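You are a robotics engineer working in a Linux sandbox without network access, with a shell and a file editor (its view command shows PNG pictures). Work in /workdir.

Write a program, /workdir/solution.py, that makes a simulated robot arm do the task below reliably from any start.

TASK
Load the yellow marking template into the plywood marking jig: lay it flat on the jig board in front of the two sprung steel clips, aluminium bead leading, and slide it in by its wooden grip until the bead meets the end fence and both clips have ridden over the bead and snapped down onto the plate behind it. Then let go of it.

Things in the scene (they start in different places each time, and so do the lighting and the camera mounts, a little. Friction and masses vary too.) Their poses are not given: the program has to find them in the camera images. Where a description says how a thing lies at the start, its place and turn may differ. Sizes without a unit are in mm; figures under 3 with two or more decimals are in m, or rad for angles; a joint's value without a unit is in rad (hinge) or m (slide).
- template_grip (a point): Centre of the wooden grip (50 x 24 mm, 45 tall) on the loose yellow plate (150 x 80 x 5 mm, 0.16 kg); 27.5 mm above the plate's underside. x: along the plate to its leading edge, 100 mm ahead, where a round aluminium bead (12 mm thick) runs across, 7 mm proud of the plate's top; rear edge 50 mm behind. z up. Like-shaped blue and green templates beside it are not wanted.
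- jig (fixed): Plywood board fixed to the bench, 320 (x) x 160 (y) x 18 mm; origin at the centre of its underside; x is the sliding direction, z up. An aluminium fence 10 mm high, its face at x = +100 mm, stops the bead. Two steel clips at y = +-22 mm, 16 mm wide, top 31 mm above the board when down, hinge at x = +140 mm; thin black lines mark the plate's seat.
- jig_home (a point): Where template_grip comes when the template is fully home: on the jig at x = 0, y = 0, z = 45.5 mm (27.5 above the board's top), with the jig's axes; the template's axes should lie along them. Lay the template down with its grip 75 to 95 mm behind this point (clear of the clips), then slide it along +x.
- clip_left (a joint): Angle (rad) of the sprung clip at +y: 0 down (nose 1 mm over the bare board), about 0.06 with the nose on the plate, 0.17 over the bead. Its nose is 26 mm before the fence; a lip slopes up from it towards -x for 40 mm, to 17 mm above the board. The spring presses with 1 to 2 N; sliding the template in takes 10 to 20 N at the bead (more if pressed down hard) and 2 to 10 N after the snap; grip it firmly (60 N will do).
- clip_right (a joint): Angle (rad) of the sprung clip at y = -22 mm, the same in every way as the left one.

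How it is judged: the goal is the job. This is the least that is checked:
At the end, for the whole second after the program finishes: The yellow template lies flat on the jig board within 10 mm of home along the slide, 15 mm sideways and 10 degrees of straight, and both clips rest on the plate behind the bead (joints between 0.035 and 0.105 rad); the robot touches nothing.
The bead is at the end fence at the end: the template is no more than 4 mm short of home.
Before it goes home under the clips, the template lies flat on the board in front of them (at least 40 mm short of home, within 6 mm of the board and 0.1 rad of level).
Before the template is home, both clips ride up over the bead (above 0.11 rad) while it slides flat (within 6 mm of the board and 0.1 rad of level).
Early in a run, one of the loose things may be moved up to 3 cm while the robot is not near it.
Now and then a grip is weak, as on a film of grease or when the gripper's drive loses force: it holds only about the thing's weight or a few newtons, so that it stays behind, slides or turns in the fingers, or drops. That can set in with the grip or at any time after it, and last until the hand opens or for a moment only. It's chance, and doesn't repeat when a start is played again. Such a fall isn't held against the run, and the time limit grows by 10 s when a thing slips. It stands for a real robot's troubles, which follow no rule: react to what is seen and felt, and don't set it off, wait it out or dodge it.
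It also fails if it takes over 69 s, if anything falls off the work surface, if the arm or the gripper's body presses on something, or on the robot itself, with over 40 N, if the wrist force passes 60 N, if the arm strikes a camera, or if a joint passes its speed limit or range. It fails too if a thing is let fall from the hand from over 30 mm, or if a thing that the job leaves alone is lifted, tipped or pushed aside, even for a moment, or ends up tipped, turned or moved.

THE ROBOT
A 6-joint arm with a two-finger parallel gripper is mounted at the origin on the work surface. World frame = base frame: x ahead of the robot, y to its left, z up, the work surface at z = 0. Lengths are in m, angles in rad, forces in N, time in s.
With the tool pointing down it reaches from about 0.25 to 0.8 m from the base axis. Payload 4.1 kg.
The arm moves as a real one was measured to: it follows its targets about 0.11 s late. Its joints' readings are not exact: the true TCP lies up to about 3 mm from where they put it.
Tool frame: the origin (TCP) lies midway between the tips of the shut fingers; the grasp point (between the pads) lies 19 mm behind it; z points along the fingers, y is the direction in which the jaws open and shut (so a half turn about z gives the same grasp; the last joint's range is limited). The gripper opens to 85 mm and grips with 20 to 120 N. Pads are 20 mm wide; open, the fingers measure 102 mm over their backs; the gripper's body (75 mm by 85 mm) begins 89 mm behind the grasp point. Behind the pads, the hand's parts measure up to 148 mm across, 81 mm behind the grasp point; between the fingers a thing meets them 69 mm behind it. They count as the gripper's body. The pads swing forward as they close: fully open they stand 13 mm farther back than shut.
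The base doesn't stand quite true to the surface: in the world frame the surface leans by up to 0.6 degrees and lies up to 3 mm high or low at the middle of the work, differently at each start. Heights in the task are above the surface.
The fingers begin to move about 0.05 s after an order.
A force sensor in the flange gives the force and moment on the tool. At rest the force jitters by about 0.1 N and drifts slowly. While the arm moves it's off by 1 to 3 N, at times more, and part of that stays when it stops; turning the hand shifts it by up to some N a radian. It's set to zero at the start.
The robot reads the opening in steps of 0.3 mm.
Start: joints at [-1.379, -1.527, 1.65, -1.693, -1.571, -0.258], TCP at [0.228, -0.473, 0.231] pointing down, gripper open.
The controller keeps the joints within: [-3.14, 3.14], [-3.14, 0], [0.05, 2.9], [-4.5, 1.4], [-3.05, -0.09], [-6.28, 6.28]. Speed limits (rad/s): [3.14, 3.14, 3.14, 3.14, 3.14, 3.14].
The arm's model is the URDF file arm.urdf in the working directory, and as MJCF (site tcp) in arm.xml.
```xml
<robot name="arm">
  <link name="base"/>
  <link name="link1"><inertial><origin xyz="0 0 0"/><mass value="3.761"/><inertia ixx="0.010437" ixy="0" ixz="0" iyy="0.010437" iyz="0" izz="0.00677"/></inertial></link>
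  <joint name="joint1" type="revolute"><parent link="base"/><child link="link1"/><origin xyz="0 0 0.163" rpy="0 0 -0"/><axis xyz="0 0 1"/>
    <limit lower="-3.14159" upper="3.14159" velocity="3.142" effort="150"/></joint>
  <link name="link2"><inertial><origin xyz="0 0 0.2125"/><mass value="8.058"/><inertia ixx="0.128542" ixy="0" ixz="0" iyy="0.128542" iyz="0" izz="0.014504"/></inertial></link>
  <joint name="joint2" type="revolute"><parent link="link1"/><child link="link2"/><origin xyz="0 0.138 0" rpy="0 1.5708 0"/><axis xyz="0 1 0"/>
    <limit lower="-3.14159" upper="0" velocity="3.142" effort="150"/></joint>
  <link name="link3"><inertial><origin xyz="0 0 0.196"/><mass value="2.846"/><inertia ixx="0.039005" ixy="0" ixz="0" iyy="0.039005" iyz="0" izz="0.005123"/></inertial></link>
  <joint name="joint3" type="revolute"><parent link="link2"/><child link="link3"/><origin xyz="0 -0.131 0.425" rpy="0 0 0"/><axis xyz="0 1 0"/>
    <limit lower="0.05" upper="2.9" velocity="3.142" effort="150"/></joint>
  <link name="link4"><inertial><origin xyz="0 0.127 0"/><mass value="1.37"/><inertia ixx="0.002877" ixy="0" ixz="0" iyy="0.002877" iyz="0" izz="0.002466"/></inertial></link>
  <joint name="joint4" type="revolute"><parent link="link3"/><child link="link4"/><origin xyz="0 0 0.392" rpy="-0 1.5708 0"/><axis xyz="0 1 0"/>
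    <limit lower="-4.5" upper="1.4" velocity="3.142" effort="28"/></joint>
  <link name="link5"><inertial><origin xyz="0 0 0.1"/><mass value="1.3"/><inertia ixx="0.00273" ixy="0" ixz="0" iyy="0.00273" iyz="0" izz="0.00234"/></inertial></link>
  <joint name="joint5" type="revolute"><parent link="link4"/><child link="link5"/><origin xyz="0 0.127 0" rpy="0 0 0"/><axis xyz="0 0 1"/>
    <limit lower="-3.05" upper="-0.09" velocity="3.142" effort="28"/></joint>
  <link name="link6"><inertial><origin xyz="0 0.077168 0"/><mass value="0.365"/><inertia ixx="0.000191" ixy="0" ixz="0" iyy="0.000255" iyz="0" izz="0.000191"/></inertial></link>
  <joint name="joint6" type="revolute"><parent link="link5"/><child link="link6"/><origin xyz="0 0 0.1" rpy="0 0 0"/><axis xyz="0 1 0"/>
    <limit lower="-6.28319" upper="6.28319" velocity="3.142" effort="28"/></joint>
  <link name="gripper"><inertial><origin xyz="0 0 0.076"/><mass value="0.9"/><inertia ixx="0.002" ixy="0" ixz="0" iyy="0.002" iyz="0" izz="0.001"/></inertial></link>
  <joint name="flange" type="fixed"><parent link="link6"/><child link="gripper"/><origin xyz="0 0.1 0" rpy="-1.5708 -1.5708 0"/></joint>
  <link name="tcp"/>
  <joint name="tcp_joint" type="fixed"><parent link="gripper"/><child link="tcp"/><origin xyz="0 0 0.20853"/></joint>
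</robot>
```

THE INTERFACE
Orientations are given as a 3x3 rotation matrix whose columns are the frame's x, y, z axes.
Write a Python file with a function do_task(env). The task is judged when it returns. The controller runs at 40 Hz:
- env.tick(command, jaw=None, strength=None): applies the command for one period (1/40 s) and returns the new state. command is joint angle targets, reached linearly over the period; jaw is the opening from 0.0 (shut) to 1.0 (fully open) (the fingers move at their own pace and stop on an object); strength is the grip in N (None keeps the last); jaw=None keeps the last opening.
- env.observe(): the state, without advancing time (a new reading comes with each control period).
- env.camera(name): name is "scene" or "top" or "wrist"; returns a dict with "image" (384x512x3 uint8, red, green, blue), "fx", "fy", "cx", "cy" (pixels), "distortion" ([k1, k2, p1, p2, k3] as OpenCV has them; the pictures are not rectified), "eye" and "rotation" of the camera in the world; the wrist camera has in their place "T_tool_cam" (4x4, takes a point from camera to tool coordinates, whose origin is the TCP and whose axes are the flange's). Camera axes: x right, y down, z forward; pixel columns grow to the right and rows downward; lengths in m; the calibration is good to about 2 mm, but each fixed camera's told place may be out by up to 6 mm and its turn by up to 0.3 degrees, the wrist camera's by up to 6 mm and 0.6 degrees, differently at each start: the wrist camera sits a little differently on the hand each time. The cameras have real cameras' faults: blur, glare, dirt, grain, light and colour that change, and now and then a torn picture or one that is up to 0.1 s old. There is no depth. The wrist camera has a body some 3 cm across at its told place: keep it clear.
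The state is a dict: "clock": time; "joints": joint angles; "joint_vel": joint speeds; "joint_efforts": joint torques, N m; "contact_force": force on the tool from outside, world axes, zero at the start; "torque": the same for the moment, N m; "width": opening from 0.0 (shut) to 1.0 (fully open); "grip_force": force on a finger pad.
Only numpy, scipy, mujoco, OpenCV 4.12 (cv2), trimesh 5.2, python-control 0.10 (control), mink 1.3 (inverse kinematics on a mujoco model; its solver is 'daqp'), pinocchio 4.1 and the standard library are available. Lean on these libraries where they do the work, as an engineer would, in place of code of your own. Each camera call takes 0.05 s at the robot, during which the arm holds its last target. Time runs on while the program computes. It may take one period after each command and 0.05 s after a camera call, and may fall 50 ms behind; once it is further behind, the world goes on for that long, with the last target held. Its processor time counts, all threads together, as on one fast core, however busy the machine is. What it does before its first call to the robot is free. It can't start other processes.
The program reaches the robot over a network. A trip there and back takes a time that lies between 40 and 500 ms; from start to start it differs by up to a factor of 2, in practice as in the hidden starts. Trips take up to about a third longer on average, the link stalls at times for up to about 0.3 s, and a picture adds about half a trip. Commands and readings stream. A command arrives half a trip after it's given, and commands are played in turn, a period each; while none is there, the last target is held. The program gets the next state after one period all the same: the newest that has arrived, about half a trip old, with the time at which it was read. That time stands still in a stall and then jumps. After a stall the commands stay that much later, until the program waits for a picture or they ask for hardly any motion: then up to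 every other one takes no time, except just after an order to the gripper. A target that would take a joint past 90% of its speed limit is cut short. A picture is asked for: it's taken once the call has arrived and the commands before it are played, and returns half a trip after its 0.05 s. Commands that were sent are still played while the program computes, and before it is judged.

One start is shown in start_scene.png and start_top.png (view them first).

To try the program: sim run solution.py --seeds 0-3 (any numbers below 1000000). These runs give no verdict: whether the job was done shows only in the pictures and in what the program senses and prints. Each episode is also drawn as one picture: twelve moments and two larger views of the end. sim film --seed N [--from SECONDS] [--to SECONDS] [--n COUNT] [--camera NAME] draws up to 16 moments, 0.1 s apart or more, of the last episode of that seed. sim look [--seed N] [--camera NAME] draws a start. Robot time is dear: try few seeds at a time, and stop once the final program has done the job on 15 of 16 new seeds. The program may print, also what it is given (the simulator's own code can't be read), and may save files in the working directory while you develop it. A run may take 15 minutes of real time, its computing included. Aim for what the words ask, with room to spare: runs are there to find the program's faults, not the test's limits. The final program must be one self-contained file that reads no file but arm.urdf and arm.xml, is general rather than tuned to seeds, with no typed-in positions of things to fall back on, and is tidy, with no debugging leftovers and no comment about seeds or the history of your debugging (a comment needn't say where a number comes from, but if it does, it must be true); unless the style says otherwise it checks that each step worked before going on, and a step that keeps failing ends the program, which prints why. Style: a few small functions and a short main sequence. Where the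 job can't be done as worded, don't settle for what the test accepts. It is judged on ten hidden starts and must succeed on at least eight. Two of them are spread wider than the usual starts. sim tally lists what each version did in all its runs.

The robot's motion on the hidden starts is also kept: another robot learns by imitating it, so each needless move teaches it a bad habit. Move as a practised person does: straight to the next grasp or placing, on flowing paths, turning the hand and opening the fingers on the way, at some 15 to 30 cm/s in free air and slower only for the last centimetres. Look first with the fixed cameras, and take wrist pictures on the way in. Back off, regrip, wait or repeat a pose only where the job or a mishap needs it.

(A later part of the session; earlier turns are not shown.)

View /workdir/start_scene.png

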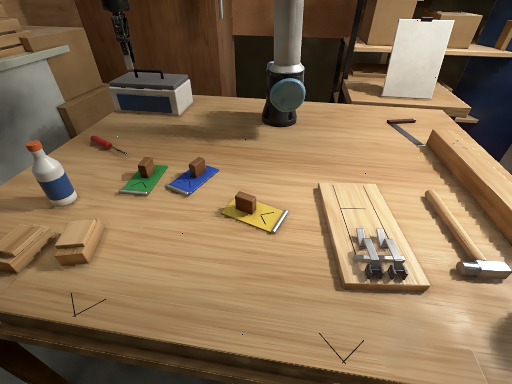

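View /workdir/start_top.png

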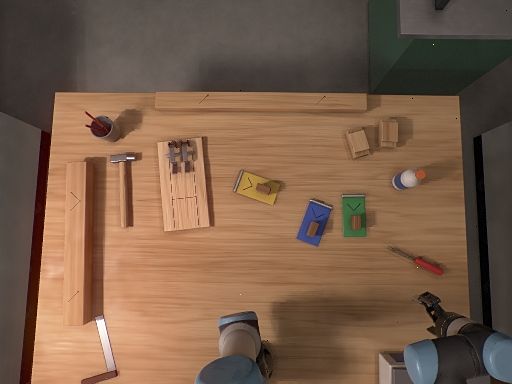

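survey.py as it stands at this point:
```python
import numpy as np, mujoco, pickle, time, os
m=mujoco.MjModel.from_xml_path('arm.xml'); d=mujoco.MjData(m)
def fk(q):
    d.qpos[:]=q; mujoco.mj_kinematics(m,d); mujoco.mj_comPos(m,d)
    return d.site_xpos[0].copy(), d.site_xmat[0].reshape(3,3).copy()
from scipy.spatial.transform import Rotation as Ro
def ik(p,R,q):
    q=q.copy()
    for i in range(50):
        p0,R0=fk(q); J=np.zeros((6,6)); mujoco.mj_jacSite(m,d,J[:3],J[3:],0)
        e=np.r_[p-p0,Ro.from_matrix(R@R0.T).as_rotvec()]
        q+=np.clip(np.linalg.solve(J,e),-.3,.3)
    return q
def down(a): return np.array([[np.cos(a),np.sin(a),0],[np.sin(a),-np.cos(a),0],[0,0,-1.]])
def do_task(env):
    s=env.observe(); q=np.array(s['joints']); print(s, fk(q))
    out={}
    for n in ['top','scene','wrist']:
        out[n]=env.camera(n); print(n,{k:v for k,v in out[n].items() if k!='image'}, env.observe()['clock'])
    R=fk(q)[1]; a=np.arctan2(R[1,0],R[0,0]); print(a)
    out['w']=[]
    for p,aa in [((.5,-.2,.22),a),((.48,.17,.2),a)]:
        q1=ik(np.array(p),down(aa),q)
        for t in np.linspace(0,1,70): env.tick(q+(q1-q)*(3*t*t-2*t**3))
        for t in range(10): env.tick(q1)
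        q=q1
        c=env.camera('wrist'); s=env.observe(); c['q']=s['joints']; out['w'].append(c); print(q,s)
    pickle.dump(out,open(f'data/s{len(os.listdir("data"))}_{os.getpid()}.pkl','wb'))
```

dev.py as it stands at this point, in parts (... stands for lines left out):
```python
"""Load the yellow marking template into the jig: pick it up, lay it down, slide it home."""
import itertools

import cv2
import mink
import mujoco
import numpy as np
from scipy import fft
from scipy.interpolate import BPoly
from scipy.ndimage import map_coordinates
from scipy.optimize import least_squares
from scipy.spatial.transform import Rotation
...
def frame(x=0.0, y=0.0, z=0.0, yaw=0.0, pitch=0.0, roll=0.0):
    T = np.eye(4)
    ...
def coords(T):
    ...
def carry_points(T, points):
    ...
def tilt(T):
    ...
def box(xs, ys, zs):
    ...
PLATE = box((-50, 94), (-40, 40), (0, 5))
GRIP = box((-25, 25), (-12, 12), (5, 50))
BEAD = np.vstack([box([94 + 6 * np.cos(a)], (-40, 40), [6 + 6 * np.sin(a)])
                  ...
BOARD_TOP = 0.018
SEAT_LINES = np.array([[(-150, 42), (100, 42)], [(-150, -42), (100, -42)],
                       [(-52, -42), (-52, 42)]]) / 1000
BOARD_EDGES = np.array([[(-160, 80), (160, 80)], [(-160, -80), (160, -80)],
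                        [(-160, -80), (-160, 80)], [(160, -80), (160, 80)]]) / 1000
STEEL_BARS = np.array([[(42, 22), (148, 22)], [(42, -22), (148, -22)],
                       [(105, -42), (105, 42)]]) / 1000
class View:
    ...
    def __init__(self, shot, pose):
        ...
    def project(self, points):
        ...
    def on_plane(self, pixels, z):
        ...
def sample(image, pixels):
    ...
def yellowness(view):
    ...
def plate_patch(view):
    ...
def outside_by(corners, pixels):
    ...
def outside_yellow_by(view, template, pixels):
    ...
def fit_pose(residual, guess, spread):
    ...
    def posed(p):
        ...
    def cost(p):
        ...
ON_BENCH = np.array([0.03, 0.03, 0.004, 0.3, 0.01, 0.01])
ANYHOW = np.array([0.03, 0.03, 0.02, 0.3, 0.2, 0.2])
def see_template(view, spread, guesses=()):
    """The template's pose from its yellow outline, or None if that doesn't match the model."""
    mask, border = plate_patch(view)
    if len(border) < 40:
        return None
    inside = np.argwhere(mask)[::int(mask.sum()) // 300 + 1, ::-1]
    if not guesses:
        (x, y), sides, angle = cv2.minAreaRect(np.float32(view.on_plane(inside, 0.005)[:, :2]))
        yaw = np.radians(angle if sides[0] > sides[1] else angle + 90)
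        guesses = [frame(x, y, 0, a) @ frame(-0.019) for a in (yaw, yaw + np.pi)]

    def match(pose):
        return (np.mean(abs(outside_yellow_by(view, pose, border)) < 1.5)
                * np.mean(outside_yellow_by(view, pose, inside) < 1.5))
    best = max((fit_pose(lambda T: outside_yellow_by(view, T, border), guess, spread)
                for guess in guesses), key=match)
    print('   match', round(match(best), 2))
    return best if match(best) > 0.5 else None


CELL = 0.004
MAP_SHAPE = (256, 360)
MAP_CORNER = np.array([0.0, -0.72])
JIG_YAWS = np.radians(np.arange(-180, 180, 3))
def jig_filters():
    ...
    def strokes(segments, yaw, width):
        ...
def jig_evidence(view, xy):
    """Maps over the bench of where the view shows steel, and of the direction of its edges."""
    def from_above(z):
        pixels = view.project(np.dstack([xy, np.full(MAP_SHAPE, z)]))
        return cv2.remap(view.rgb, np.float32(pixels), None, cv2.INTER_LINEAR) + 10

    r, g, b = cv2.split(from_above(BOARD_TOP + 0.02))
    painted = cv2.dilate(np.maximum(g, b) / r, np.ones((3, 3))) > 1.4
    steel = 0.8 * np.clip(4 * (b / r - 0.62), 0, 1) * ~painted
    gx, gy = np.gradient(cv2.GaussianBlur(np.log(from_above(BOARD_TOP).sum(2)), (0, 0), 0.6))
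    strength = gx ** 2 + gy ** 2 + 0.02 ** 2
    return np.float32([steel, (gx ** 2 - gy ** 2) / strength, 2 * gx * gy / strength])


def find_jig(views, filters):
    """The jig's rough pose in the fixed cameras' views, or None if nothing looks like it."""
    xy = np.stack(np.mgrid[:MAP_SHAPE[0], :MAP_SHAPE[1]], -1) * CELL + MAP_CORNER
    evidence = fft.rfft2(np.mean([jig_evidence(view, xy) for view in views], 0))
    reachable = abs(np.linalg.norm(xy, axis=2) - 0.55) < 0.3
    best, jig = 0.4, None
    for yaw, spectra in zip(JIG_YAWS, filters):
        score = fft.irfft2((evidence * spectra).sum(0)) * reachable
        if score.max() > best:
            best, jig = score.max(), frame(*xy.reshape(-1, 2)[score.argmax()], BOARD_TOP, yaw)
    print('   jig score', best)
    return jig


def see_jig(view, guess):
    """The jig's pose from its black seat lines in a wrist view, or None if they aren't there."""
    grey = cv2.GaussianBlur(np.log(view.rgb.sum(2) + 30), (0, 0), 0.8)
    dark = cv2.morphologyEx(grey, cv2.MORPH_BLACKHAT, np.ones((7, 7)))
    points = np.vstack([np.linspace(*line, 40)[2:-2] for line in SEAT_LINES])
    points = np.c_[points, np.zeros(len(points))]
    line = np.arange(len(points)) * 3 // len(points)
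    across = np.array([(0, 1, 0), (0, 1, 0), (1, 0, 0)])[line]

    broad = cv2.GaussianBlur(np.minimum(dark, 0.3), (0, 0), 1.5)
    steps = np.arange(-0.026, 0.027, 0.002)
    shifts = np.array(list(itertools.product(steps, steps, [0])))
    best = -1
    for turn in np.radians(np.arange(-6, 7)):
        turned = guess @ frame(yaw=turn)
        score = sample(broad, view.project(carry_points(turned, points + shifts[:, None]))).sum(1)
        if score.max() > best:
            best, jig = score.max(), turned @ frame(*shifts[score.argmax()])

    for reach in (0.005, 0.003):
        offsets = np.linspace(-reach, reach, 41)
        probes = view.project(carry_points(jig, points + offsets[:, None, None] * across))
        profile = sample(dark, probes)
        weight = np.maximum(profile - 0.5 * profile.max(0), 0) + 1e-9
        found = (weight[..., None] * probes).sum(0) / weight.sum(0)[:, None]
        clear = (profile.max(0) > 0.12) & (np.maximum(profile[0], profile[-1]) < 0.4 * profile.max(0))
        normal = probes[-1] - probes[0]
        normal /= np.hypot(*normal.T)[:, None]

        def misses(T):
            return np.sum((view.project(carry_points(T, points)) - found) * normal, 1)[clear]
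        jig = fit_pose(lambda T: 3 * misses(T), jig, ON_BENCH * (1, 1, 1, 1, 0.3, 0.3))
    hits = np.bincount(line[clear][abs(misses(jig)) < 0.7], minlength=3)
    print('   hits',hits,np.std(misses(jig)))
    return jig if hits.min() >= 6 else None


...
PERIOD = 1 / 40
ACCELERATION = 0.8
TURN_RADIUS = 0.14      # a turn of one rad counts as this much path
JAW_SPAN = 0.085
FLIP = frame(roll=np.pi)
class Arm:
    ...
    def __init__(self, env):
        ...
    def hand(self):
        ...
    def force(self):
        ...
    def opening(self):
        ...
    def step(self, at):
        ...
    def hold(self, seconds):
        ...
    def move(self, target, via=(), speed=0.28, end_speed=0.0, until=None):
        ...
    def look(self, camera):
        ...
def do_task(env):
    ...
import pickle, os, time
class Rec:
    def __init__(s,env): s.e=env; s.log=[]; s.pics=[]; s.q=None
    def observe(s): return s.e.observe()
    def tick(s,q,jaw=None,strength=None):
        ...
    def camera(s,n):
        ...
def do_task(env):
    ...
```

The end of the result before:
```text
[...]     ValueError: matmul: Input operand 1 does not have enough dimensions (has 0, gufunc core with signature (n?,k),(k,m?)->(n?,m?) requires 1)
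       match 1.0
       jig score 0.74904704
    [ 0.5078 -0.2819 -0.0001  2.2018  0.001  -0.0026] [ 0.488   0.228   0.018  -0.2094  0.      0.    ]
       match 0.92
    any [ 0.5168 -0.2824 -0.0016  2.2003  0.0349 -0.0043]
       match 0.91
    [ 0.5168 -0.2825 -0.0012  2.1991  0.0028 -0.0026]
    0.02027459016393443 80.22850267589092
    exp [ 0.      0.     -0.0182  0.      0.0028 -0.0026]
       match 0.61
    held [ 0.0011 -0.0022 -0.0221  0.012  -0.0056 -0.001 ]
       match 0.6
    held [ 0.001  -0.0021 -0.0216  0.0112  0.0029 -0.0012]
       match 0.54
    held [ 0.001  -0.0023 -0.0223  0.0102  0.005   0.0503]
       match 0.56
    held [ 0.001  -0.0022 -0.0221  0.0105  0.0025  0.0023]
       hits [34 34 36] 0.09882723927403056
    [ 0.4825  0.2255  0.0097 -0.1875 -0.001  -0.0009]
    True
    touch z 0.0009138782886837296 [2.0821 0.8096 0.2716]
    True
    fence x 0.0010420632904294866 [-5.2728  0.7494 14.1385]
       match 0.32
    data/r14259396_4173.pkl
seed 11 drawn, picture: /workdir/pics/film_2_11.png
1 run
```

```bash
cd /workdir; cat > show.py <<'E'
import sys,pickle,glob,os,importlib
import numpy as np, cv2
S=importlib.import_module(os.environ.get('M','base'))
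from survey import fk
np.set_printoptions(precision=4,suppress=True,linewidth=160)
def load(f): return pickle.load(open(f,'rb'))
def view(p):
    n,c,q,st,i=p
    T=np.eye(4)
    if n=='wrist':
        T[:3,3],T[:3,:3]=fk(st['joints']); return S.View(c,T@c['T_tool_cam'])
    T[:3,:3],T[:3,3]=c['rotation'],c['eye']; return S.View(c,T)
def plot(log,t0=0,t1=99,out='p.png'):
    t=np.array([l[2]['clock'] for l in log]); k=(t>=t0)&(t<=t1)
    pc=np.array([fk(l[0])[0] for l in log]); pm=np.array([fk(l[2]['joints'])[0] for l in log])
    F=np.array([l[2]['contact_force'] for l in log]); M=np.array([l[2]['torque'] for l in log])
    w=np.array([[l[2]['width']*85,l[2]['grip_force']] for l in log])
    rows=[('x',np.c_[pc[:,0],pm[:,0]]*1e3),('z',np.c_[pc[:,2],pm[:,2]]*1e3),('F',F),('M',M),('w',w)]
    im=np.full((1250,1600,3),255,'u1'); t=t[k]
    for i,(n,a) in enumerate(rows):
        a=a[k]; lo,hi=a.min(),a.max()+1e-9
        for g in np.linspace(lo,hi,6):
            y=int(i*250+235-(g-lo)/(hi-lo)*220); cv2.line(im,(80,y),(1600,y),(220,)*3); cv2.putText(im,f'{n} {g:.2f}',(0,y),0,.4,(0,0,0))
        for j in range(a.shape[1]):
            cv2.polylines(im,[np.int32(np.c_[80+(t-t[0])/(t[-1]-t[0])*1500,i*250+235-(a[:,j]-lo)/(hi-lo)*220])],False,[(0,0,255),(0,150,0),(255,0,0)][j],1,cv2.LINE_AA)
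    for s in range(int(t[0])+1,int(t[-1])+1):
        x=int(80+(s-t[0])/(t[-1]-t[0])*1500); cv2.line(im,(x,0),(x,1250),(220,)*3); cv2.putText(im,str(s),(x,1248),0,.4,(0,0,0))
    cv2.imwrite(out,im)
def pics(P,out='m.png'):
    ims=[]
    for p in P:
        v=view(p); im=cv2.resize(p[1]['image'][...,::-1],None,fx=1,fy=1); u=np.clip(v.rgb[...,::-1],0,255).astype('u1')
        for x,y in S.plate_patch(v)[1]: cv2.circle(u,(int(x*16),int(y*16)),8,(255,0,255),-1,cv2.LINE_AA,4)
        ims.append(u)
    while len(ims)%3: ims.append(ims[0]*0)
    cv2.imwrite(out,np.vstack([np.hstack(ims[i:i+3]) for i in range(0,len(ims),3)]))
if __name__=='__main__':
    log,P=load(sys.argv[1]); plot(log,*map(float,sys.argv[2:])); pics(P)
E
python3 show.py data/r14259396_4173.pkl 11 20
```

View /workdir/m.png

View /workdir/p.png

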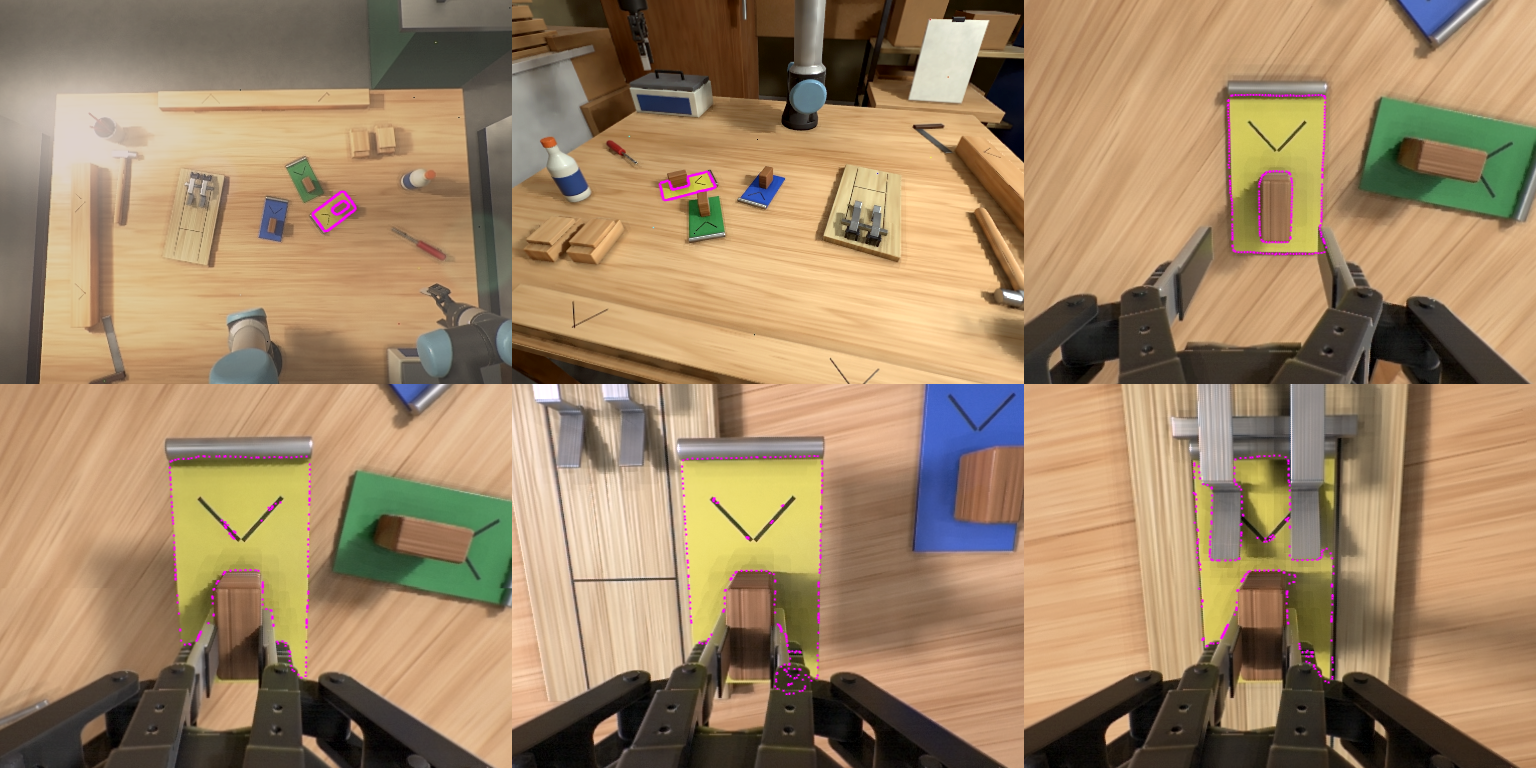

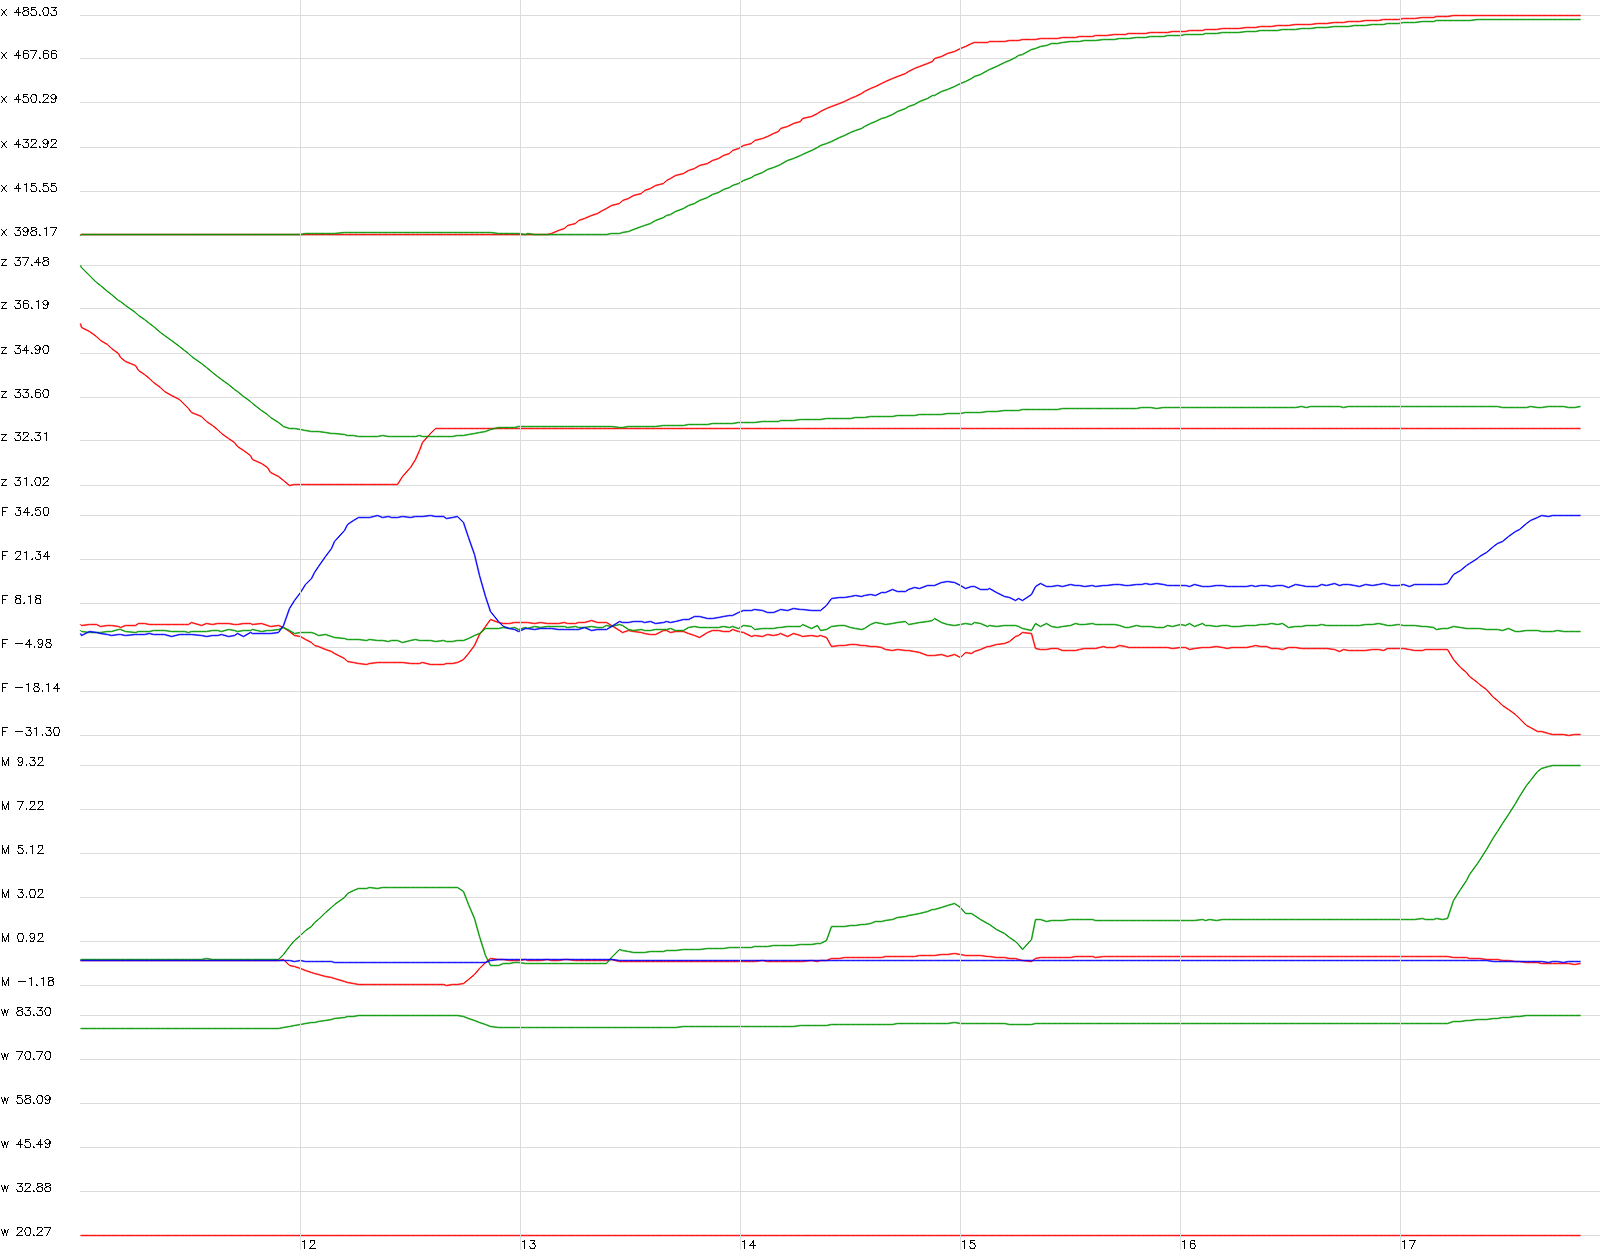

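```bash
cd /workdir; cat > solution.py <<'E'
"""Load the yellow marking template into the jig: pick it up, lay it down, slide it home."""
import itertools

import cv2
import mink
import mujoco
import numpy as np
from numpy.linalg import inv, norm
from scipy import fft
from scipy.interpolate import BPoly
from scipy.ndimage import map_coordinates
from scipy.optimize import least_squares
from scipy.spatial.transform import Rotation

cv2.setNumThreads(1)


class Mishap(Exception):
    """Something went wrong that a fresh grip may put right."""


class GiveUp(Exception):
    """A step keeps failing."""


# ---------------------------------------------------------------- geometry

def frame(x=0.0, y=0.0, z=0.0, yaw=0.0, pitch=0.0, roll=0.0):
    T = np.eye(4)
    T[:3, :3] = Rotation.from_euler("ZYX", [yaw, pitch, roll]).as_matrix()
    T[:3, 3] = x, y, z
    return T


def coords(T):
    """The arguments of frame() that give T."""
    return np.r_[T[:3, 3], Rotation.from_matrix(T[:3, :3]).as_euler("ZYX")]


def level(T, z=None):
    x, y, height, yaw = coords(T)[:4]
    return frame(x, y, height if z is None else z, yaw)


def tilt(T):
    return np.arccos(np.clip(T[2, 2], -1, 1))


def transform(T, points):
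    return points @ T[:3, :3].T + T[:3, 3]


def box(xs, ys, zs):
    """Corners in m, from limits in mm."""
    return np.array(list(itertools.product(xs, ys, zs))) / 1000


# The template's frame lies on the plate's underside, below the centre of the grip.
PLATE = box((-50, 94), (-40, 40), (0, 5))
GRIP = box((-25, 25), (-12, 12), (5, 50))
BEAD = np.vstack([box([94 + 6 * np.cos(a)], (-40, 40), [6 + 6 * np.sin(a)])
                  for a in np.arange(8) * np.pi / 4])

# The jig's frame lies on the board's top, where the template's is when it is home.
BOARD_TOP = 0.018
SEAT_LINES = np.array([[(-150, 42), (100, 42)], [(-150, -42), (100, -42)],
                       [(-52, -42), (-52, 42)]]) / 1000
BOARD_EDGES = np.array([[(-160, 80), (160, 80)], [(-160, -80), (160, -80)],
                        [(-160, -80), (-160, 80)], [(160, -80), (160, 80)]]) / 1000
STEEL_BARS = np.array([[(42, 22), (148, 22)], [(42, -22), (148, -22)],
                       [(105, -42), (105, 42)]]) / 1000
CLIPS = [box((32, 140), (y - 9, y + 9), (5, 35)) for y in (-22, 22)]


# -------------------------------------------------------------- perception

ON_BENCH = np.array([0.03, 0.03, 0.004, 0.3, 0.01, 0.01])   # how far a fit may stray, per coordinate
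LEVEL = np.array([0.03, 0.03, 0.01, 0.3, 0.002, 0.002])
ANYHOW = np.array([0.03, 0.03, 0.02, 0.3, 0.2, 0.2])
FLAT = 0.07             # a smaller tilt than this is taken for an error of the fit

CELL = 0.004            # the map of the bench on which the jig is searched for
MAP_SHAPE = (256, 360)
MAP_CORNER = np.array([0.0, -0.72])
JIG_YAWS = np.radians(np.arange(-180, 180, 3))


class View:
    """An undistorted picture, colour-balanced on the bench's wood, with its camera's pose.

    blockers are convex bodies, as corners in the world, that may hide the template.
    """

    def __init__(self, shot, pose, blockers=()):
        self.pose, self.blockers = pose, blockers
        self.K = np.array([[shot["fx"], 0, shot["cx"]], [0, shot["fy"], shot["cy"]], [0, 0, 1]])
        self.rgb = cv2.undistort(shot["image"], self.K, np.asarray(shot["distortion"])).astype("f4")
        pixels = self.rgb[::4, ::4].reshape(-1, 3)
        r, g, b = pixels.T
        wood = (r >= g) & (g > b) & (r > 1.2 * b) & (r > 50)
        if wood.any():
            self.rgb *= np.float32((200, 160, 115) / (np.median(pixels[wood], 0) + 1))

    def project(self, points):
        rays = (points - self.pose[:3, 3]) @ self.pose[:3, :3] @ self.K.T
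        return rays[..., :2] / np.maximum(rays[..., 2:], 1e-3)

    def on_plane(self, pixels, z):
        rays = np.c_[pixels, np.ones(len(pixels))] @ inv(self.K).T @ self.pose[:3, :3].T
        return self.pose[:3, 3] + rays * (z - self.pose[2, 3]) / rays[:, 2:]

    def outside_by(self, body, pixels):
        """Signed distance of the pixels from a convex body's silhouette, negative inside."""
        corners = self.project(body)
        hull = corners[cv2.convexHull(np.float32(corners), returnPoints=False)[:, 0]]
        side = np.roll(hull, -1, 0) - hull
        normal = side[:, ::-1] * (1, -1) / (np.hypot(*side.T)[:, None] + 1e-9)
        return (pixels @ normal.T - np.sum(hull * normal, 1)).max(1)

    def unblocked(self, pixels, count):
        """At most count of the pixels, none of them at a blocker."""
        for body in self.blockers:
            pixels = pixels[self.outside_by(body, pixels) > 3]
        return pixels[::len(pixels) // count + 1]


def sample(image, pixels):
    return map_coordinates(image, [pixels[..., 1], pixels[..., 0]], order=1)


def fit_pose(misses, guess, spread):
    """The pose near the guess that makes the misses small, ignoring outliers."""
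    def cost(p):
        r = misses(guess @ frame(*p * spread))
        return np.r_[np.sign(r) * np.sqrt(np.log1p(r ** 2)), 2 * p]
    return guess @ frame(*least_squares(cost, np.zeros(6), max_nfev=20, ftol=1e-3).x * spread)


def yellow_patch(view):
    """Pixels inside the yellowest patch within reach, and sub-pixel points on its border."""
    r, g, b = cv2.split(cv2.GaussianBlur(view.rgb, (0, 0), 0.7))
    off_hue = np.maximum(r - g, 0) + np.maximum(g - 1.2 * r, 0)
    yellow = (np.minimum(r, g) - b - off_hue) / (r + g + b + 30)
    grid = np.argwhere(np.ones_like(yellow[::3, ::3]))[:, ::-1] * 3
    ground = view.on_plane(grid, 0.0)
    grid = view.unblocked(grid[(ground[:, 0] > 0.1) & (norm(ground, axis=1) < 0.9)], yellow.size)
    core = sample(cv2.blur(cv2.medianBlur(yellow, 5), (9, 9)), grid)
    u, v = grid[core.argmax()]
    threshold = 0.55 * core.max() + 0.45 * np.median(core)
    solid = cv2.morphologyEx(np.uint8(yellow > threshold), cv2.MORPH_OPEN, np.ones((3, 3)))
    labels = cv2.connectedComponents(solid)[1]
    mask = solid & (labels == labels[v, u])
    rows, cols = np.argwhere((mask > cv2.erode(mask, np.ones((3, 3))))[4:-4, 4:-4]).T + 4
    slope = np.stack([d[rows, cols] for d in np.gradient(yellow)[::-1]], 1)
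    shift = slope * ((threshold - yellow[rows, cols]) / (np.sum(slope ** 2, 1) + 1e-6))[:, None]
    border = (np.c_[cols, rows] + shift)[norm(shift, axis=1) < 2]
    return view.unblocked(np.argwhere(mask)[:, ::-1], 300), view.unblocked(border, 250)


def see_template(view, spread, guesses=(), anywhere=True):
    """The template's pose from its yellow outline, or None if that doesn't match the model."""
    inside, border = yellow_patch(view)
    if min(len(inside), len(border)) < 40:
        return None
    if anywhere:
        (x, y), sides, angle = cv2.minAreaRect(np.float32(view.on_plane(inside, 0.005)[:, :2]))
        yaw = np.radians(angle if sides[0] > sides[1] else angle + 90)
        guesses = [*guesses, *(frame(x, y, 0, a) @ frame(-0.019) for a in (yaw, yaw + np.pi))]

    def misses(pose, pixels=border):
        plate, grip, bead = (view.outside_by(transform(pose, part), pixels)
                             for part in (PLATE, GRIP, BEAD))
        return np.maximum(plate, -np.minimum(grip, bead))

    def match(pose):
        return np.mean(abs(misses(pose)) < 1.5) * np.mean(misses(pose, inside) < 1.5)

    best = max((fit_pose(misses, guess, spread) for guess in guesses), key=match)
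    print("   DBG match", round(match(best), 2), coords(best))
    if match(best) < 0.6:
        return None
    return level(fit_pose(misses, level(best), LEVEL)) if tilt(best) < FLAT else best


def jig_filters():
    """For each yaw, the spectra of the jig's steel and of its edges' directions, from above."""
    def strokes(segments, yaw, width):
        canvas = np.zeros(MAP_SHAPE, "u1")
        cells = segments @ frame(yaw=yaw)[:2, :2].T / CELL + np.divide(MAP_SHAPE, 2)
        cv2.polylines(canvas, np.int32(cells[..., ::-1] * 16), False, 255, width, cv2.LINE_AA, 4)
        return fft.ifftshift(canvas / canvas.sum())

    lines = np.vstack([SEAT_LINES, BOARD_EDGES])
    lengthwise = lines[:, 0, 1] == lines[:, 1, 1]
    filters = []
    for yaw in JIG_YAWS:
        steel = strokes(STEEL_BARS, yaw, 3) - strokes(STEEL_BARS, yaw, 19)
        edges = 0.7 * strokes(lines[lengthwise], yaw, 1) - 0.3 * strokes(lines[~lengthwise], yaw, 1)
        layers = [0.8 * steel, -np.cos(2 * yaw) * edges, -np.sin(2 * yaw) * edges]
        filters.append(fft.rfft2(np.float32(layers)).conj())
    return filters


def jig_evidence(view, xy):
    """Maps over the bench of where the view shows steel, and of the direction of its edges."""
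    def from_above(z):
        pixels = view.project(np.dstack([xy, np.full(MAP_SHAPE, z)]))
        return cv2.remap(view.rgb, np.float32(pixels), None, cv2.INTER_LINEAR) + 10

    r, g, b = cv2.split(from_above(BOARD_TOP + 0.02))
    painted = cv2.dilate(np.maximum(g, b) / r, np.ones((3, 3))) > 1.4
    steel = np.clip(4 * (b / r - 0.62), 0, 1) * ~painted
    gx, gy = np.gradient(cv2.GaussianBlur(np.log(from_above(BOARD_TOP).sum(2)), (0, 0), 0.6))
    strength = gx ** 2 + gy ** 2 + 0.02 ** 2
    return np.float32([steel, (gx ** 2 - gy ** 2) / strength, 2 * gx * gy / strength])


def find_jig(views, filters):
    """The jig's rough pose in the fixed cameras' views, or None if nothing looks like it."""
    xy = np.stack(np.mgrid[:MAP_SHAPE[0], :MAP_SHAPE[1]], -1) * CELL + MAP_CORNER
    evidence = fft.rfft2(np.mean([jig_evidence(view, xy) for view in views], 0))
    reachable = abs(norm(xy, axis=2) - 0.55) < 0.3
    best, jig = 0.4, None
    for yaw, spectra in zip(JIG_YAWS, filters):
        score = fft.irfft2((evidence * spectra).sum(0)) * reachable
        if score.max() > best:
            best, jig = score.max(), frame(*xy.reshape(-1, 2)[score.argmax()], BOARD_TOP, yaw)
    print("   DBG jig score", best, coords(jig))
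    return jig


def see_jig(view, guess):
    """The jig's pose from its black seat lines in a wrist view, or None if they aren't there."""
    grey = cv2.GaussianBlur(np.log(view.rgb.sum(2) + 30), (0, 0), 0.8)
    dark = cv2.morphologyEx(grey, cv2.MORPH_BLACKHAT, np.ones((7, 7)))
    points = np.vstack([np.linspace((*a, 0), (*b, 0), 40)[2:-2] for a, b in SEAT_LINES])
    line = np.repeat([0, 1, 2], 36)
    across = np.array([(0, 1, 0), (0, 1, 0), (1, 0, 0)])[line]

    broad = cv2.GaussianBlur(np.minimum(dark, 0.3), (0, 0), 1.5)
    shifts = box(range(-26, 27, 2), range(-26, 27, 2), [0])
    best = -1
    for turn in np.radians(np.arange(-6, 7)):
        turned = guess @ frame(yaw=turn)
        score = sample(broad, view.project(transform(turned, points + shifts[:, None]))).sum(1)
        if score.max() > best:
            best, jig = score.max(), turned @ frame(*shifts[score.argmax()])

    for reach in (0.005, 0.003):
        offsets = np.linspace(-reach, reach, 41)[:, None, None] * across
        probes = view.project(transform(jig, points + offsets))
        profile = sample(dark, probes)
        peak = profile.max(0)
        weight = np.maximum(profile - peak / 2, 0)[..., None] + 1e-9
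        found = (weight * probes).sum(0) / weight.sum(0)
        clear = (peak > 0.12) & (profile[[0, -1]].max(0) < 0.4 * peak)
        normal = (probes[-1] - probes[0]) / norm(probes[-1] - probes[0], axis=1)[:, None]

        def misses(pose):
            return 3 * np.sum((view.project(transform(pose, points)) - found) * normal, 1)[clear]
        jig = level(fit_pose(misses, jig, LEVEL))
    hits = np.bincount(line[clear][abs(misses(jig)) < 2], minlength=3)
    print("   DBG hits", hits, coords(jig))
    return jig if hits.min() >= 12 else None


# ------------------------------------------------------------------ motion

PERIOD = 1 / 40
ACCELERATION = 0.8
TURN_RADIUS = 0.14      # a turn of one rad counts as this much path
CREEP = 0.004           # speed while feeling for a contact
TOUCH = 5.0             # rise in force that tells of a contact
PRESS_GAIN = 7e-5       # m/s of rise for each N of pressing too hard
SETTLE = 0.2            # time for the arm to catch up before a picture
JAW_SPAN = 0.085
OPEN, SHUT = 0.7, 0.0
LIGHT, FIRM = 30, 70    # grip forces for carrying and for sliding
FLIP = frame(roll=np.pi)


class Arm:
    """Moves the hand: a frame at the TCP, with z up and x towards the wrist camera."""

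    def __init__(self, env):
        self.env = env
        self.model = mink.Configuration(mujoco.MjModel.from_xml_path("arm.xml"))
        self.task = mink.FrameTask("tcp", "site", position_cost=1.0, orientation_cost=0.3)
        self.state = env.observe()
        self.joints = np.array(self.state["joints"])
        self.at = coords(self.measured())
        self.speed, self.jaw, self.strength = 0.0, OPEN, LIGHT

    def commanded(self):
        return frame(*self.at)

    def measured(self):
        self.model.update(np.array(self.state["joints"]))
        return self.model.get_transform_frame_to_world("tcp", "site").as_matrix() @ FLIP

    def force(self):
        return np.array(self.state["contact_force"])

    def opening(self):
        return self.state["width"] * JAW_SPAN

    def empty(self):
        return self.opening() < 0.012

    def step(self, at):
        self.model.update(self.joints)
        self.task.set_target(mink.SE3.from_matrix(frame(*at) @ FLIP))
        for _ in range(2):
            change = mink.solve_ik(self.model, [self.task], 1.0, "daqp", 1e-9)
            self.model.integrate_inplace(change, 1.0)
        self.at, self.joints = at, self.model.q
        self.state = self.env.tick(self.joints, self.jaw, self.strength)

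    def hold(self, seconds, until=lambda: False):
        self.speed = 0.0
        for _ in range(round(seconds / PERIOD)):
            self.step(self.at)
            if until():
                return

    def path_to(self, target, via):
        """A Bezier curve of hand coordinates, turning so that the last joint stays in range."""
        goal = coords(target)
        turn = (goal[3] - self.at[3] + np.pi) % (2 * np.pi) - np.pi
        if abs(self.at[3] + turn) < np.pi + 0.5 or abs(turn) < 0.5:
            goal[3] = self.at[3] + turn
        u = np.linspace(0, 1, 100)
        points = BPoly(np.array([self.at[:3], *via, goal[:3]])[:, None], [0, 1])(u)
        return np.c_[points, self.at[3:] + np.outer(u * u * (3 - 2 * u), goal[3:] - self.at[3:])]

    def move(self, target, via=(), speed=0.28, until=lambda: False, press=None):
        """Moves to the target; False if until() cut it short. press is a vertical force to keep."""
        path = self.path_to(target, via)
        strides = np.diff(path, axis=0) * np.repeat([1, TURN_RADIUS], 3)
        along = np.r_[0, np.cumsum(norm(strides, axis=1))]
        gain, done = ACCELERATION * PERIOD, 0.0
        while done < along[-1]:
            stoppable = np.sqrt(gain ** 2 / 4 + 2 * ACCELERATION * (along[-1] - done)) - gain / 2
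            self.speed = max(min(self.speed + gain, speed, stoppable), CREEP)
            done += self.speed * PERIOD
            at = np.array([np.interp(done, along, column) for column in path.T])
            if press is not None:
                at[2] = self.at[2] + PRESS_GAIN * (self.force()[2] - press) * PERIOD
            self.step(at)
            if until():
                self.speed = 0.0
                return False
        return True

    def feel(self, direction, distance, lead):
        """Creeps on until something resists, then eases off; False if nothing did.

        The arm is stiff and its readings come late, so the force is bounded by keeping
        the command no more than about lead ahead of the measured hand.
        """
        forward, start, least = np.r_[direction, 0, 0, 0], self.at, np.inf
        while (self.at - start) @ forward < distance:
            ahead = (self.at[:3] - self.measured()[:3, 3]) @ direction
            if ahead < lead + 0.001:
                resistance = -self.force() @ direction
                least = min(least, resistance)
                if resistance - least > TOUCH:
                    self.step(self.at - forward * (ahead - 0.0002))
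                    return True
            self.step(self.at + forward * PERIOD * (CREEP if ahead < lead else CREEP / 6))
        return False

    def look(self, camera="wrist", jig=None):
        self.speed = 0.0
        shot = self.env.camera(camera)
        self.state = self.env.observe()
        if camera != "wrist":
            pose = np.eye(4)
            pose[:3, :3], pose[:3, 3] = shot["rotation"], shot["eye"]
            return View(shot, pose)
        gap = 500 * self.opening() - 2
        finger = np.vstack([box((-14, 14), (gap, gap + 16), [-2]), box((-25, 25), (gap, 75), [80])])
        blockers = [transform(self.commanded(), finger * (1, side, 1)) for side in (-1, 1)]
        if jig is not None:
            blockers += [transform(jig, clip) for clip in CLIPS]
        return View(shot, self.commanded() @ FLIP @ shot["T_tool_cam"], blockers)


# ---------------------------------------------------------------- the task

GRASP = frame(z=0.02)           # the hand in the template's frame
PADS = frame(z=0.019)           # the grasp point in the hand's frame
HOVER = 0.11                    # the hand above the template for a wrist picture
CARRY = 0.095                   # the hand above the bench: the plate clears the other grips
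LAY = frame(-0.085)             # where the template is laid down, in the jig's frame
MARGIN = 0.004                  # contacts are felt for from this far out
PRESS = 4.0                     # downward force while sliding
ATTEMPTS = 4


def survey(arm, filters):
    """Rough poses of the template and the jig, from the fixed cameras."""
    for _ in range(3):
        views = [arm.look("top"), arm.look("scene")]
        template, jig = spot_template(views), find_jig(views, filters)
        if template is not None and jig is not None:
            return template, jig
    raise GiveUp(f"the fixed cameras don't show the {'jig' if jig is None else 'template'}")


def spot_template(views):
    return next((T for T in (see_template(view, ON_BENCH) for view in views) if T is not None), None)


def locate(arm, guess, jig):
    """Hovers over the guess and returns the template's pose as the wrist camera sees it."""
    for _ in range(4):
        arm.move(level(guess, np.clip(guess[2, 3], 0, 0.04) + HOVER))
        arm.hold(SETTLE)
        seen = see_template(arm.look(jig=jig), ANYHOW, [guess])
        if seen is None:
            seen = spot_template(arm.look(camera) for camera in ("scene", "top"))
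        elif norm((seen - guess)[:2, 3]) < 0.05 and abs(coords(inv(guess) @ seen)[3]) < 0.6:
            return seen
        guess = guess if seen is None else seen
    raise GiveUp("the template can't be found")


def grasp(arm, template):
    if tilt(template) > 0.8:
        raise GiveUp("the template has fallen over")
    arm.move(template @ GRASP, via=[(template @ GRASP @ frame(z=0.06))[:3, 3]], speed=0.2)
    arm.jaw = SHUT
    arm.hold(1.5, until=lambda: arm.empty() or arm.state["grip_force"] > 0.7 * arm.strength)
    if arm.empty() or arm.opening() > 0.032:
        raise Mishap("the fingers didn't close on the grip")


def let_go(arm):
    arm.jaw, arm.strength = OPEN, LIGHT
    arm.hold(0.3)


def see_hold(arm, view, jig=None):
    """The template's pose in the hand's frame, or None if it can't be made out."""
    hand = arm.commanded()
    swung = [hand @ PADS @ frame(pitch=angle) @ inv(GRASP @ PADS) for angle in (0, 0.4, 0.8)]
    seen = see_template(view, ANYHOW, swung, anywhere=False)
    if seen is None:
        seen = see_template(arm.look(jig=jig), ANYHOW, swung, anywhere=False)
    return None if seen is None else inv(hand) @ seen


def check_hold(arm, held, spot):
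    """If the template has slipped, sets it down on the spot for a fresh grip."""
    if arm.empty():
        raise Mishap("the template slipped out of the fingers")
    if held is not None and tilt(held) < FLAT and norm((GRASP @ held)[:3, 3]) < 0.008:
        return
    x, _, z = (GRASP @ PADS if held is None else inv(held) @ PADS)[:3, 3]
    target = spot @ frame(x, 0, z + MARGIN) @ inv(PADS)
    if norm(target[:2, 3] - arm.at[:2]) > 0.04:
        over = level(target, CARRY + 0.05)
        arm.move(over, via=[(*arm.at[:2], over[2, 3])], speed=0.2, until=arm.empty)
    unloaded = arm.force()[2]
    arm.strength = 20
    arm.move(target, speed=0.06, until=lambda: arm.empty() or arm.force()[2] > unloaded + 15)
    raise Mishap("the template shifted in the fingers")


def lift(arm, template):
    arm.move(level(template, CARRY + max(template[2, 3], 0)), until=arm.empty)
    check_hold(arm, None if arm.empty() else see_hold(arm, arm.look()), template)


def carry(arm, jig):
    """Carries the template to the jig's near side, where one picture shows them both."""
    side = np.sign((inv(jig) @ arm.commanded())[1, 3])
    if not arm.move(level(jig @ frame(-0.065, 0.11 * side), CARRY), until=arm.empty):
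        raise Mishap("the template dropped on the way")
    arm.hold(SETTLE)
    for _ in range(3):
        view = arm.look()
        held, seen = see_hold(arm, view), see_jig(view, jig)
        check_hold(arm, held, (jig if seen is None else seen) @ LAY)
        if seen is not None:
            return held, seen
    check_hold(arm, None, jig @ LAY)


def lay_down(arm, held, jig):
    """Lays the template on the board; returns the vertical force read before it touched."""
    target, unloaded = jig @ LAY @ frame(z=MARGIN) @ inv(held), arm.force()[2]
    over = (*target[:2, 3], arm.at[2])
    if not arm.move(target, via=[over, over], speed=0.2,
                    until=lambda: arm.empty() or arm.force()[2] > unloaded + 12):
        check_hold(arm, None, jig @ LAY)
    if not arm.feel(np.array([0, 0, -1]), 2.5 * MARGIN, lead=0.0012):
        raise Mishap("the board wasn't felt")
    print("   DBG touch", coords(inv(jig) @ arm.measured() @ held), coords(held))
    return unloaded


def slide_home(arm, held, jig, unloaded):
    """Slides the bead under the clips; True if the fence was felt."""
    arm.strength = FIRM
    short = (inv(jig) @ arm.commanded() @ held)[0, 3]
    target = jig @ frame(max(short, -MARGIN)) @ inv(held)
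    if not arm.move(target, speed=0.05, press=unloaded + PRESS,
                    until=lambda: arm.empty() or norm(arm.force()) > 35):
        raise Mishap("the slide was cut short")
    felt = arm.feel(jig[:3, 0], 2.5 * MARGIN, lead=0.0018)
    print("   DBG fence", felt, coords(inv(jig) @ arm.measured() @ held))
    return felt


def on_seat(template, jig, short, aside, askew):
    """Does the template lie flat on the board, within these limits of home?"""
    if jig is None:
        return False
    x, y, z, yaw = coords(inv(jig) @ template)[:4]
    print("   DBG seat", x, y, z, yaw)
    return (-short < x < 0.01 and abs(y) < aside and abs(yaw) < askew
            and abs(z) < 0.008 and tilt(template) < FLAT)


def load_template(arm, filters):
    guess, rough_jig = survey(arm, filters)
    template, jig = locate(arm, guess, None), None
    for _ in range(ATTEMPTS):
        at_fence = False
        try:
            grasp(arm, template)
            if on_seat(template, jig, short=0.12, aside=0.025, askew=0.3):
                held, unloaded = see_hold(arm, arm.look(jig=jig), jig), arm.force()[2] - PRESS / 2
                if held is None:
                    raise Mishap("the template can't be made out in the hand")
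            else:
                lift(arm, template)
                held, jig = carry(arm, rough_jig)
                unloaded = lay_down(arm, held, jig)
            at_fence = slide_home(arm, held, jig, unloaded)
        except Mishap as mishap:
            print(f"Mishap: {mishap}.")
        let_go(arm)
        template = locate(arm, level(arm.commanded() @ inv(GRASP)), jig)
        if on_seat(template, jig, short=0.004 if at_fence else 0.0015, aside=0.008, askew=0.08):
            return
    raise GiveUp(f"the template isn't home after {ATTEMPTS} attempts")


def do_task(env):
    filters = jig_filters()
    try:
        load_template(Arm(env), filters)
        print("The template is home.")
    except GiveUp as reason:
        print(f"Giving up: {reason}.")
E
sed -i 's/S.plate_patch/S.yellow_patch/; s/'"'base'"'/'"'solution'"'/' show.py
cat solution.py rec.py > dev.py; sim run dev.py --seeds 0-3
```

```text
seed 0: ran (23.15 s, 0.49 s of it while the program computed)
  peaks (forces smoothed over 0.04 s; joint_speed as a share of its limit): {'wrist_N': 20.78, 'joint_speed': 0.57}
  printed:
       DBG match 1.0 [ 0.5671 -0.0709  0.0009 -2.6662  0.0009  0.0005]
       DBG jig score 0.70316887 [ 0.572   0.16    0.018  -0.2094  0.      0.    ]
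       DBG match 0.83 [ 0.5619 -0.0682  0.004  -2.6573  0.0149 -0.0255]
       DBG match 0.59 [ 0.5608 -0.0674  0.0759 -2.6526 -0.0361 -0.0021]
       DBG match 0.57 [ 0.5606 -0.0673  0.0754 -2.6512 -0.0385 -0.002 ]
    Mishap: the template shifted in the fingers.
       DBG match 0.82 [ 0.5616 -0.0681  0.0042 -2.6563  0.0136 -0.0202]
       DBG match 0.64 [ 0.5609 -0.067   0.0759 -2.6532 -0.031   0.0072]
       DBG match 0.62 [ 0.4854  0.0643  0.0712 -0.1998 -0.0441  0.0155]
       DBG hits [34 32 36] [ 0.5685  0.1573  0.026  -0.1912  0.      0.    ]
       DBG touch [-0.0849 -0.     -0.0035 -0.     -0.0002 -0.    ] [ 0.0001 -0.0019 -0.0212  0.0134  0.      0.    ]
       DBG fence True [ 0.0001  0.0002 -0.003   0.0003  0.0007  0.0004]
       DBG match 0.75 [ 0.5669  0.1598  0.0217 -0.1892  0.0145  0.0253]
       DBG seat -0.0018799032779182046 0.001837267158210254 -0.00397332795381922 0.006752520435974734
    The template is home.
    data/r14465284_5072.pkl
seed 1: ran (26.12 s, 0.63 s of it while the program computed)
  peaks (forces smoothed over 0.04 s; joint_speed as a share of its limit): {'wrist_N': 5.85, 'joint_speed': 0.43}
  printed:
       DBG match 1.0 [ 0.5464 -0.0967 -0.0004 -2.2569  0.0003 -0.0002]
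       DBG jig score 0.7618444 [0.6    0.168  0.018  0.3665 0.     0.    ]
       DBG match 0.78 [ 0.5523 -0.1053  0.0009 -2.2651 -0.0019 -0.0128]
       DBG match 0.54 [ 0.5547 -0.1085  0.0735 -2.2755 -0.0338  0.0092]
       DBG match 0.55 [ 0.5547 -0.1085  0.0736 -2.274  -0.0334  0.0131]
    Mishap: the template shifted in the fingers.
       DBG match 0.86 [ 0.5675 -0.0985  0.0005 -2.2677 -0.0305 -0.0216]
       DBG match 0.66 [ 0.5699 -0.1002  0.0077 -2.2634  0.0231 -0.0109]
    Mishap: the template slipped out of the fingers.
       DBG match 0.82 [ 0.5704 -0.1002 -0.0005 -2.264  -0.0289 -0.0246]
       DBG match 0.47 [ 0.5734 -0.1032  0.0742 -2.2773 -0.0269  0.011 ]
       DBG match 0.45 [ 0.5735 -0.1031  0.075  -2.2774 -0.0244  0.0111]
    Mishap: the template shifted in the fingers.
       DBG match 0.73 [ 0.5728 -0.1032  0.0002 -2.2979 -0.0226 -0.0239]
       DBG match 0.47 [ 0.5756 -0.106   0.0744 -2.3082 -0.0287  0.0115]
       DBG match 0.48 [ 0.5754 -0.1063  0.0736 -2.3083 -0.0333  0.0105]
    Mishap: the template shifted in the fingers.
       DBG match 0.72 [ 0.5756 -0.106  -0.0003 -2.3363 -0.0248 -0.0219]
    Giving up: the template isn't home after 4 attempts.
    data/r14488811_5073.pkl
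seed 2: ran (31.94 s, 0.89 s of it while the program computed)
  peaks (forces smoothed over 0.04 s; joint_speed as a share of its limit): {'wrist_N': 6.8, 'joint_speed': 0.45}
  printed:
       DBG match 0.99 [ 0.4733 -0.3158 -0.0008  1.0627 -0.001  -0.0011]
       DBG jig score 0.82038033 [ 0.54    0.272   0.018  -0.1571  0.      0.    ]
       DBG match 0.48 [ 0.4779 -0.3094 -0.006   1.0508  0.0169  0.0127]
       DBG match 1.0 [ 0.4863 -0.2992 -0.0009  1.0584 -0.0016  0.0002]
       DBG match 0.79 [ 0.4779 -0.3093 -0.0057  1.0554 -0.0147 -0.017 ]
       DBG match 0.61 [ 0.4785 -0.3101  0.0766  1.0588  0.0047  0.0189]
       DBG match 0.52 [ 0.4596  0.1722  0.0758 -0.1539 -0.0096  0.018 ]
       DBG match 0.56 [ 0.4596  0.1721  0.0753 -0.1532 -0.0105  0.0143]
       DBG hits [34 32 36] [ 0.5301  0.2651  0.0187 -0.1534  0.      0.    ]
    Mishap: the template shifted in the fingers.
       DBG match 0.77 [ 0.4451  0.2757  0.0185 -0.1463  0.0185 -0.0109]
       DBG match 0.57 [ 0.4463  0.2748  0.0925 -0.1472 -0.0056  0.03  ]
       DBG match 0.57 [ 0.4463  0.2747  0.0924 -0.1465 -0.0038  0.0413]
    Mishap: the template shifted in the fingers.
       DBG match 0.85 [ 0.445   0.274   0.02   -0.1404  0.0146  0.0005]
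       DBG match 0.54 [ 0.4461  0.2724  0.0935 -0.1291  0.0082  0.0266]
       DBG match 0.53 [ 0.4463  0.2725  0.0931 -0.1297  0.0125  0.0362]
    Mishap: the template shifted in the fingers.
       DBG match 0.77 [ 0.445   0.2717  0.0205 -0.1285  0.018   0.0045]
       DBG match 0.51 [ 0.4456  0.2698  0.0935 -0.1071  0.0087  0.0213]
       DBG match 0.51 [ 0.4453  0.2699  0.095  -0.1065  0.0458  0.0437]
    Mishap: the template shifted in the fingers.
       DBG match 0.83 [ 0.4444  0.2704  0.0194 -0.1089  0.0266  0.0124]
    Giving up: the template isn't home after 4 attempts.
    data/r14470729_5074.pkl
seed 3: ran (26.95 s, 0.69 s of it while the program computed)
  peaks (forces smoothed over 0.04 s; joint_speed as a share of its limit): {'wrist_N': 5.13, 'joint_speed': 0.56}
  printed:
       DBG match 1.0 [ 0.5562 -0.2635  0.0002 -3.016   0.0006  0.0012]
       DBG jig score 0.6600955 [0.484  0.3    0.018  0.1571 0.     0.    ]
       DBG match 0.8 [ 0.5741 -0.2667 -0.001  -3.0091  0.0224 -0.0007]
       DBG match 0.52 [ 0.5725 -0.267   0.0733 -3.0116 -0.0014  0.0067]
       DBG match 0.52 [ 0.5723 -0.2669  0.0713 -3.0086 -0.0379  0.0121]
    Mishap: the template shifted in the fingers.
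       DBG match 0.77 [ 0.5729 -0.2672  0.0015 -3.0146  0.0212  0.0116]
       DBG match 0.58 [ 0.5721 -0.2672  0.071  -3.0143 -0.0269  0.0143]
       DBG match 0.54 [ 0.5721 -0.2672  0.0716 -3.0148 -0.0149  0.0075]
    Mishap: the template shifted in the fingers.
       DBG match 0.76 [ 0.5723 -0.267   0.0018 -3.0156  0.0247  0.0095]
       DBG match 0.53 [ 0.5724 -0.2668  0.0715 -3.0147 -0.0222  0.0141]
       DBG match 0.52 [ 0.5725 -0.2668  0.0714 -3.0144 -0.0229  0.0077]
    Mishap: the template shifted in the fingers.
       DBG match 0.8 [ 0.5721 -0.2666  0.0015 -3.0118  0.0276  0.004 ]
       DBG match 0.54 [ 0.5717 -0.2667  0.0721 -3.015  -0.0101  0.0076]
       DBG match 0.53 [ 0.5716 -0.2667  0.0711 -3.015  -0.0288  0.0106]
    Mishap: the template shifted in the fingers.
       DBG match 0.78 [ 0.5718 -0.2669  0.0019 -3.0214  0.0269  0.0148]
    Giving up: the template isn't home after 4 attempts.
    data/r14468122_5076.pkl
seed 0 drawn, picture: /workdir/pics/film_6_0.png
seed 1 drawn, picture: /workdir/pics/film_6_1.png
seed 2 drawn, picture: /workdir/pics/film_6_2.png
seed 3 drawn, picture: /workdir/pics/film_6_3.png
4 run
```

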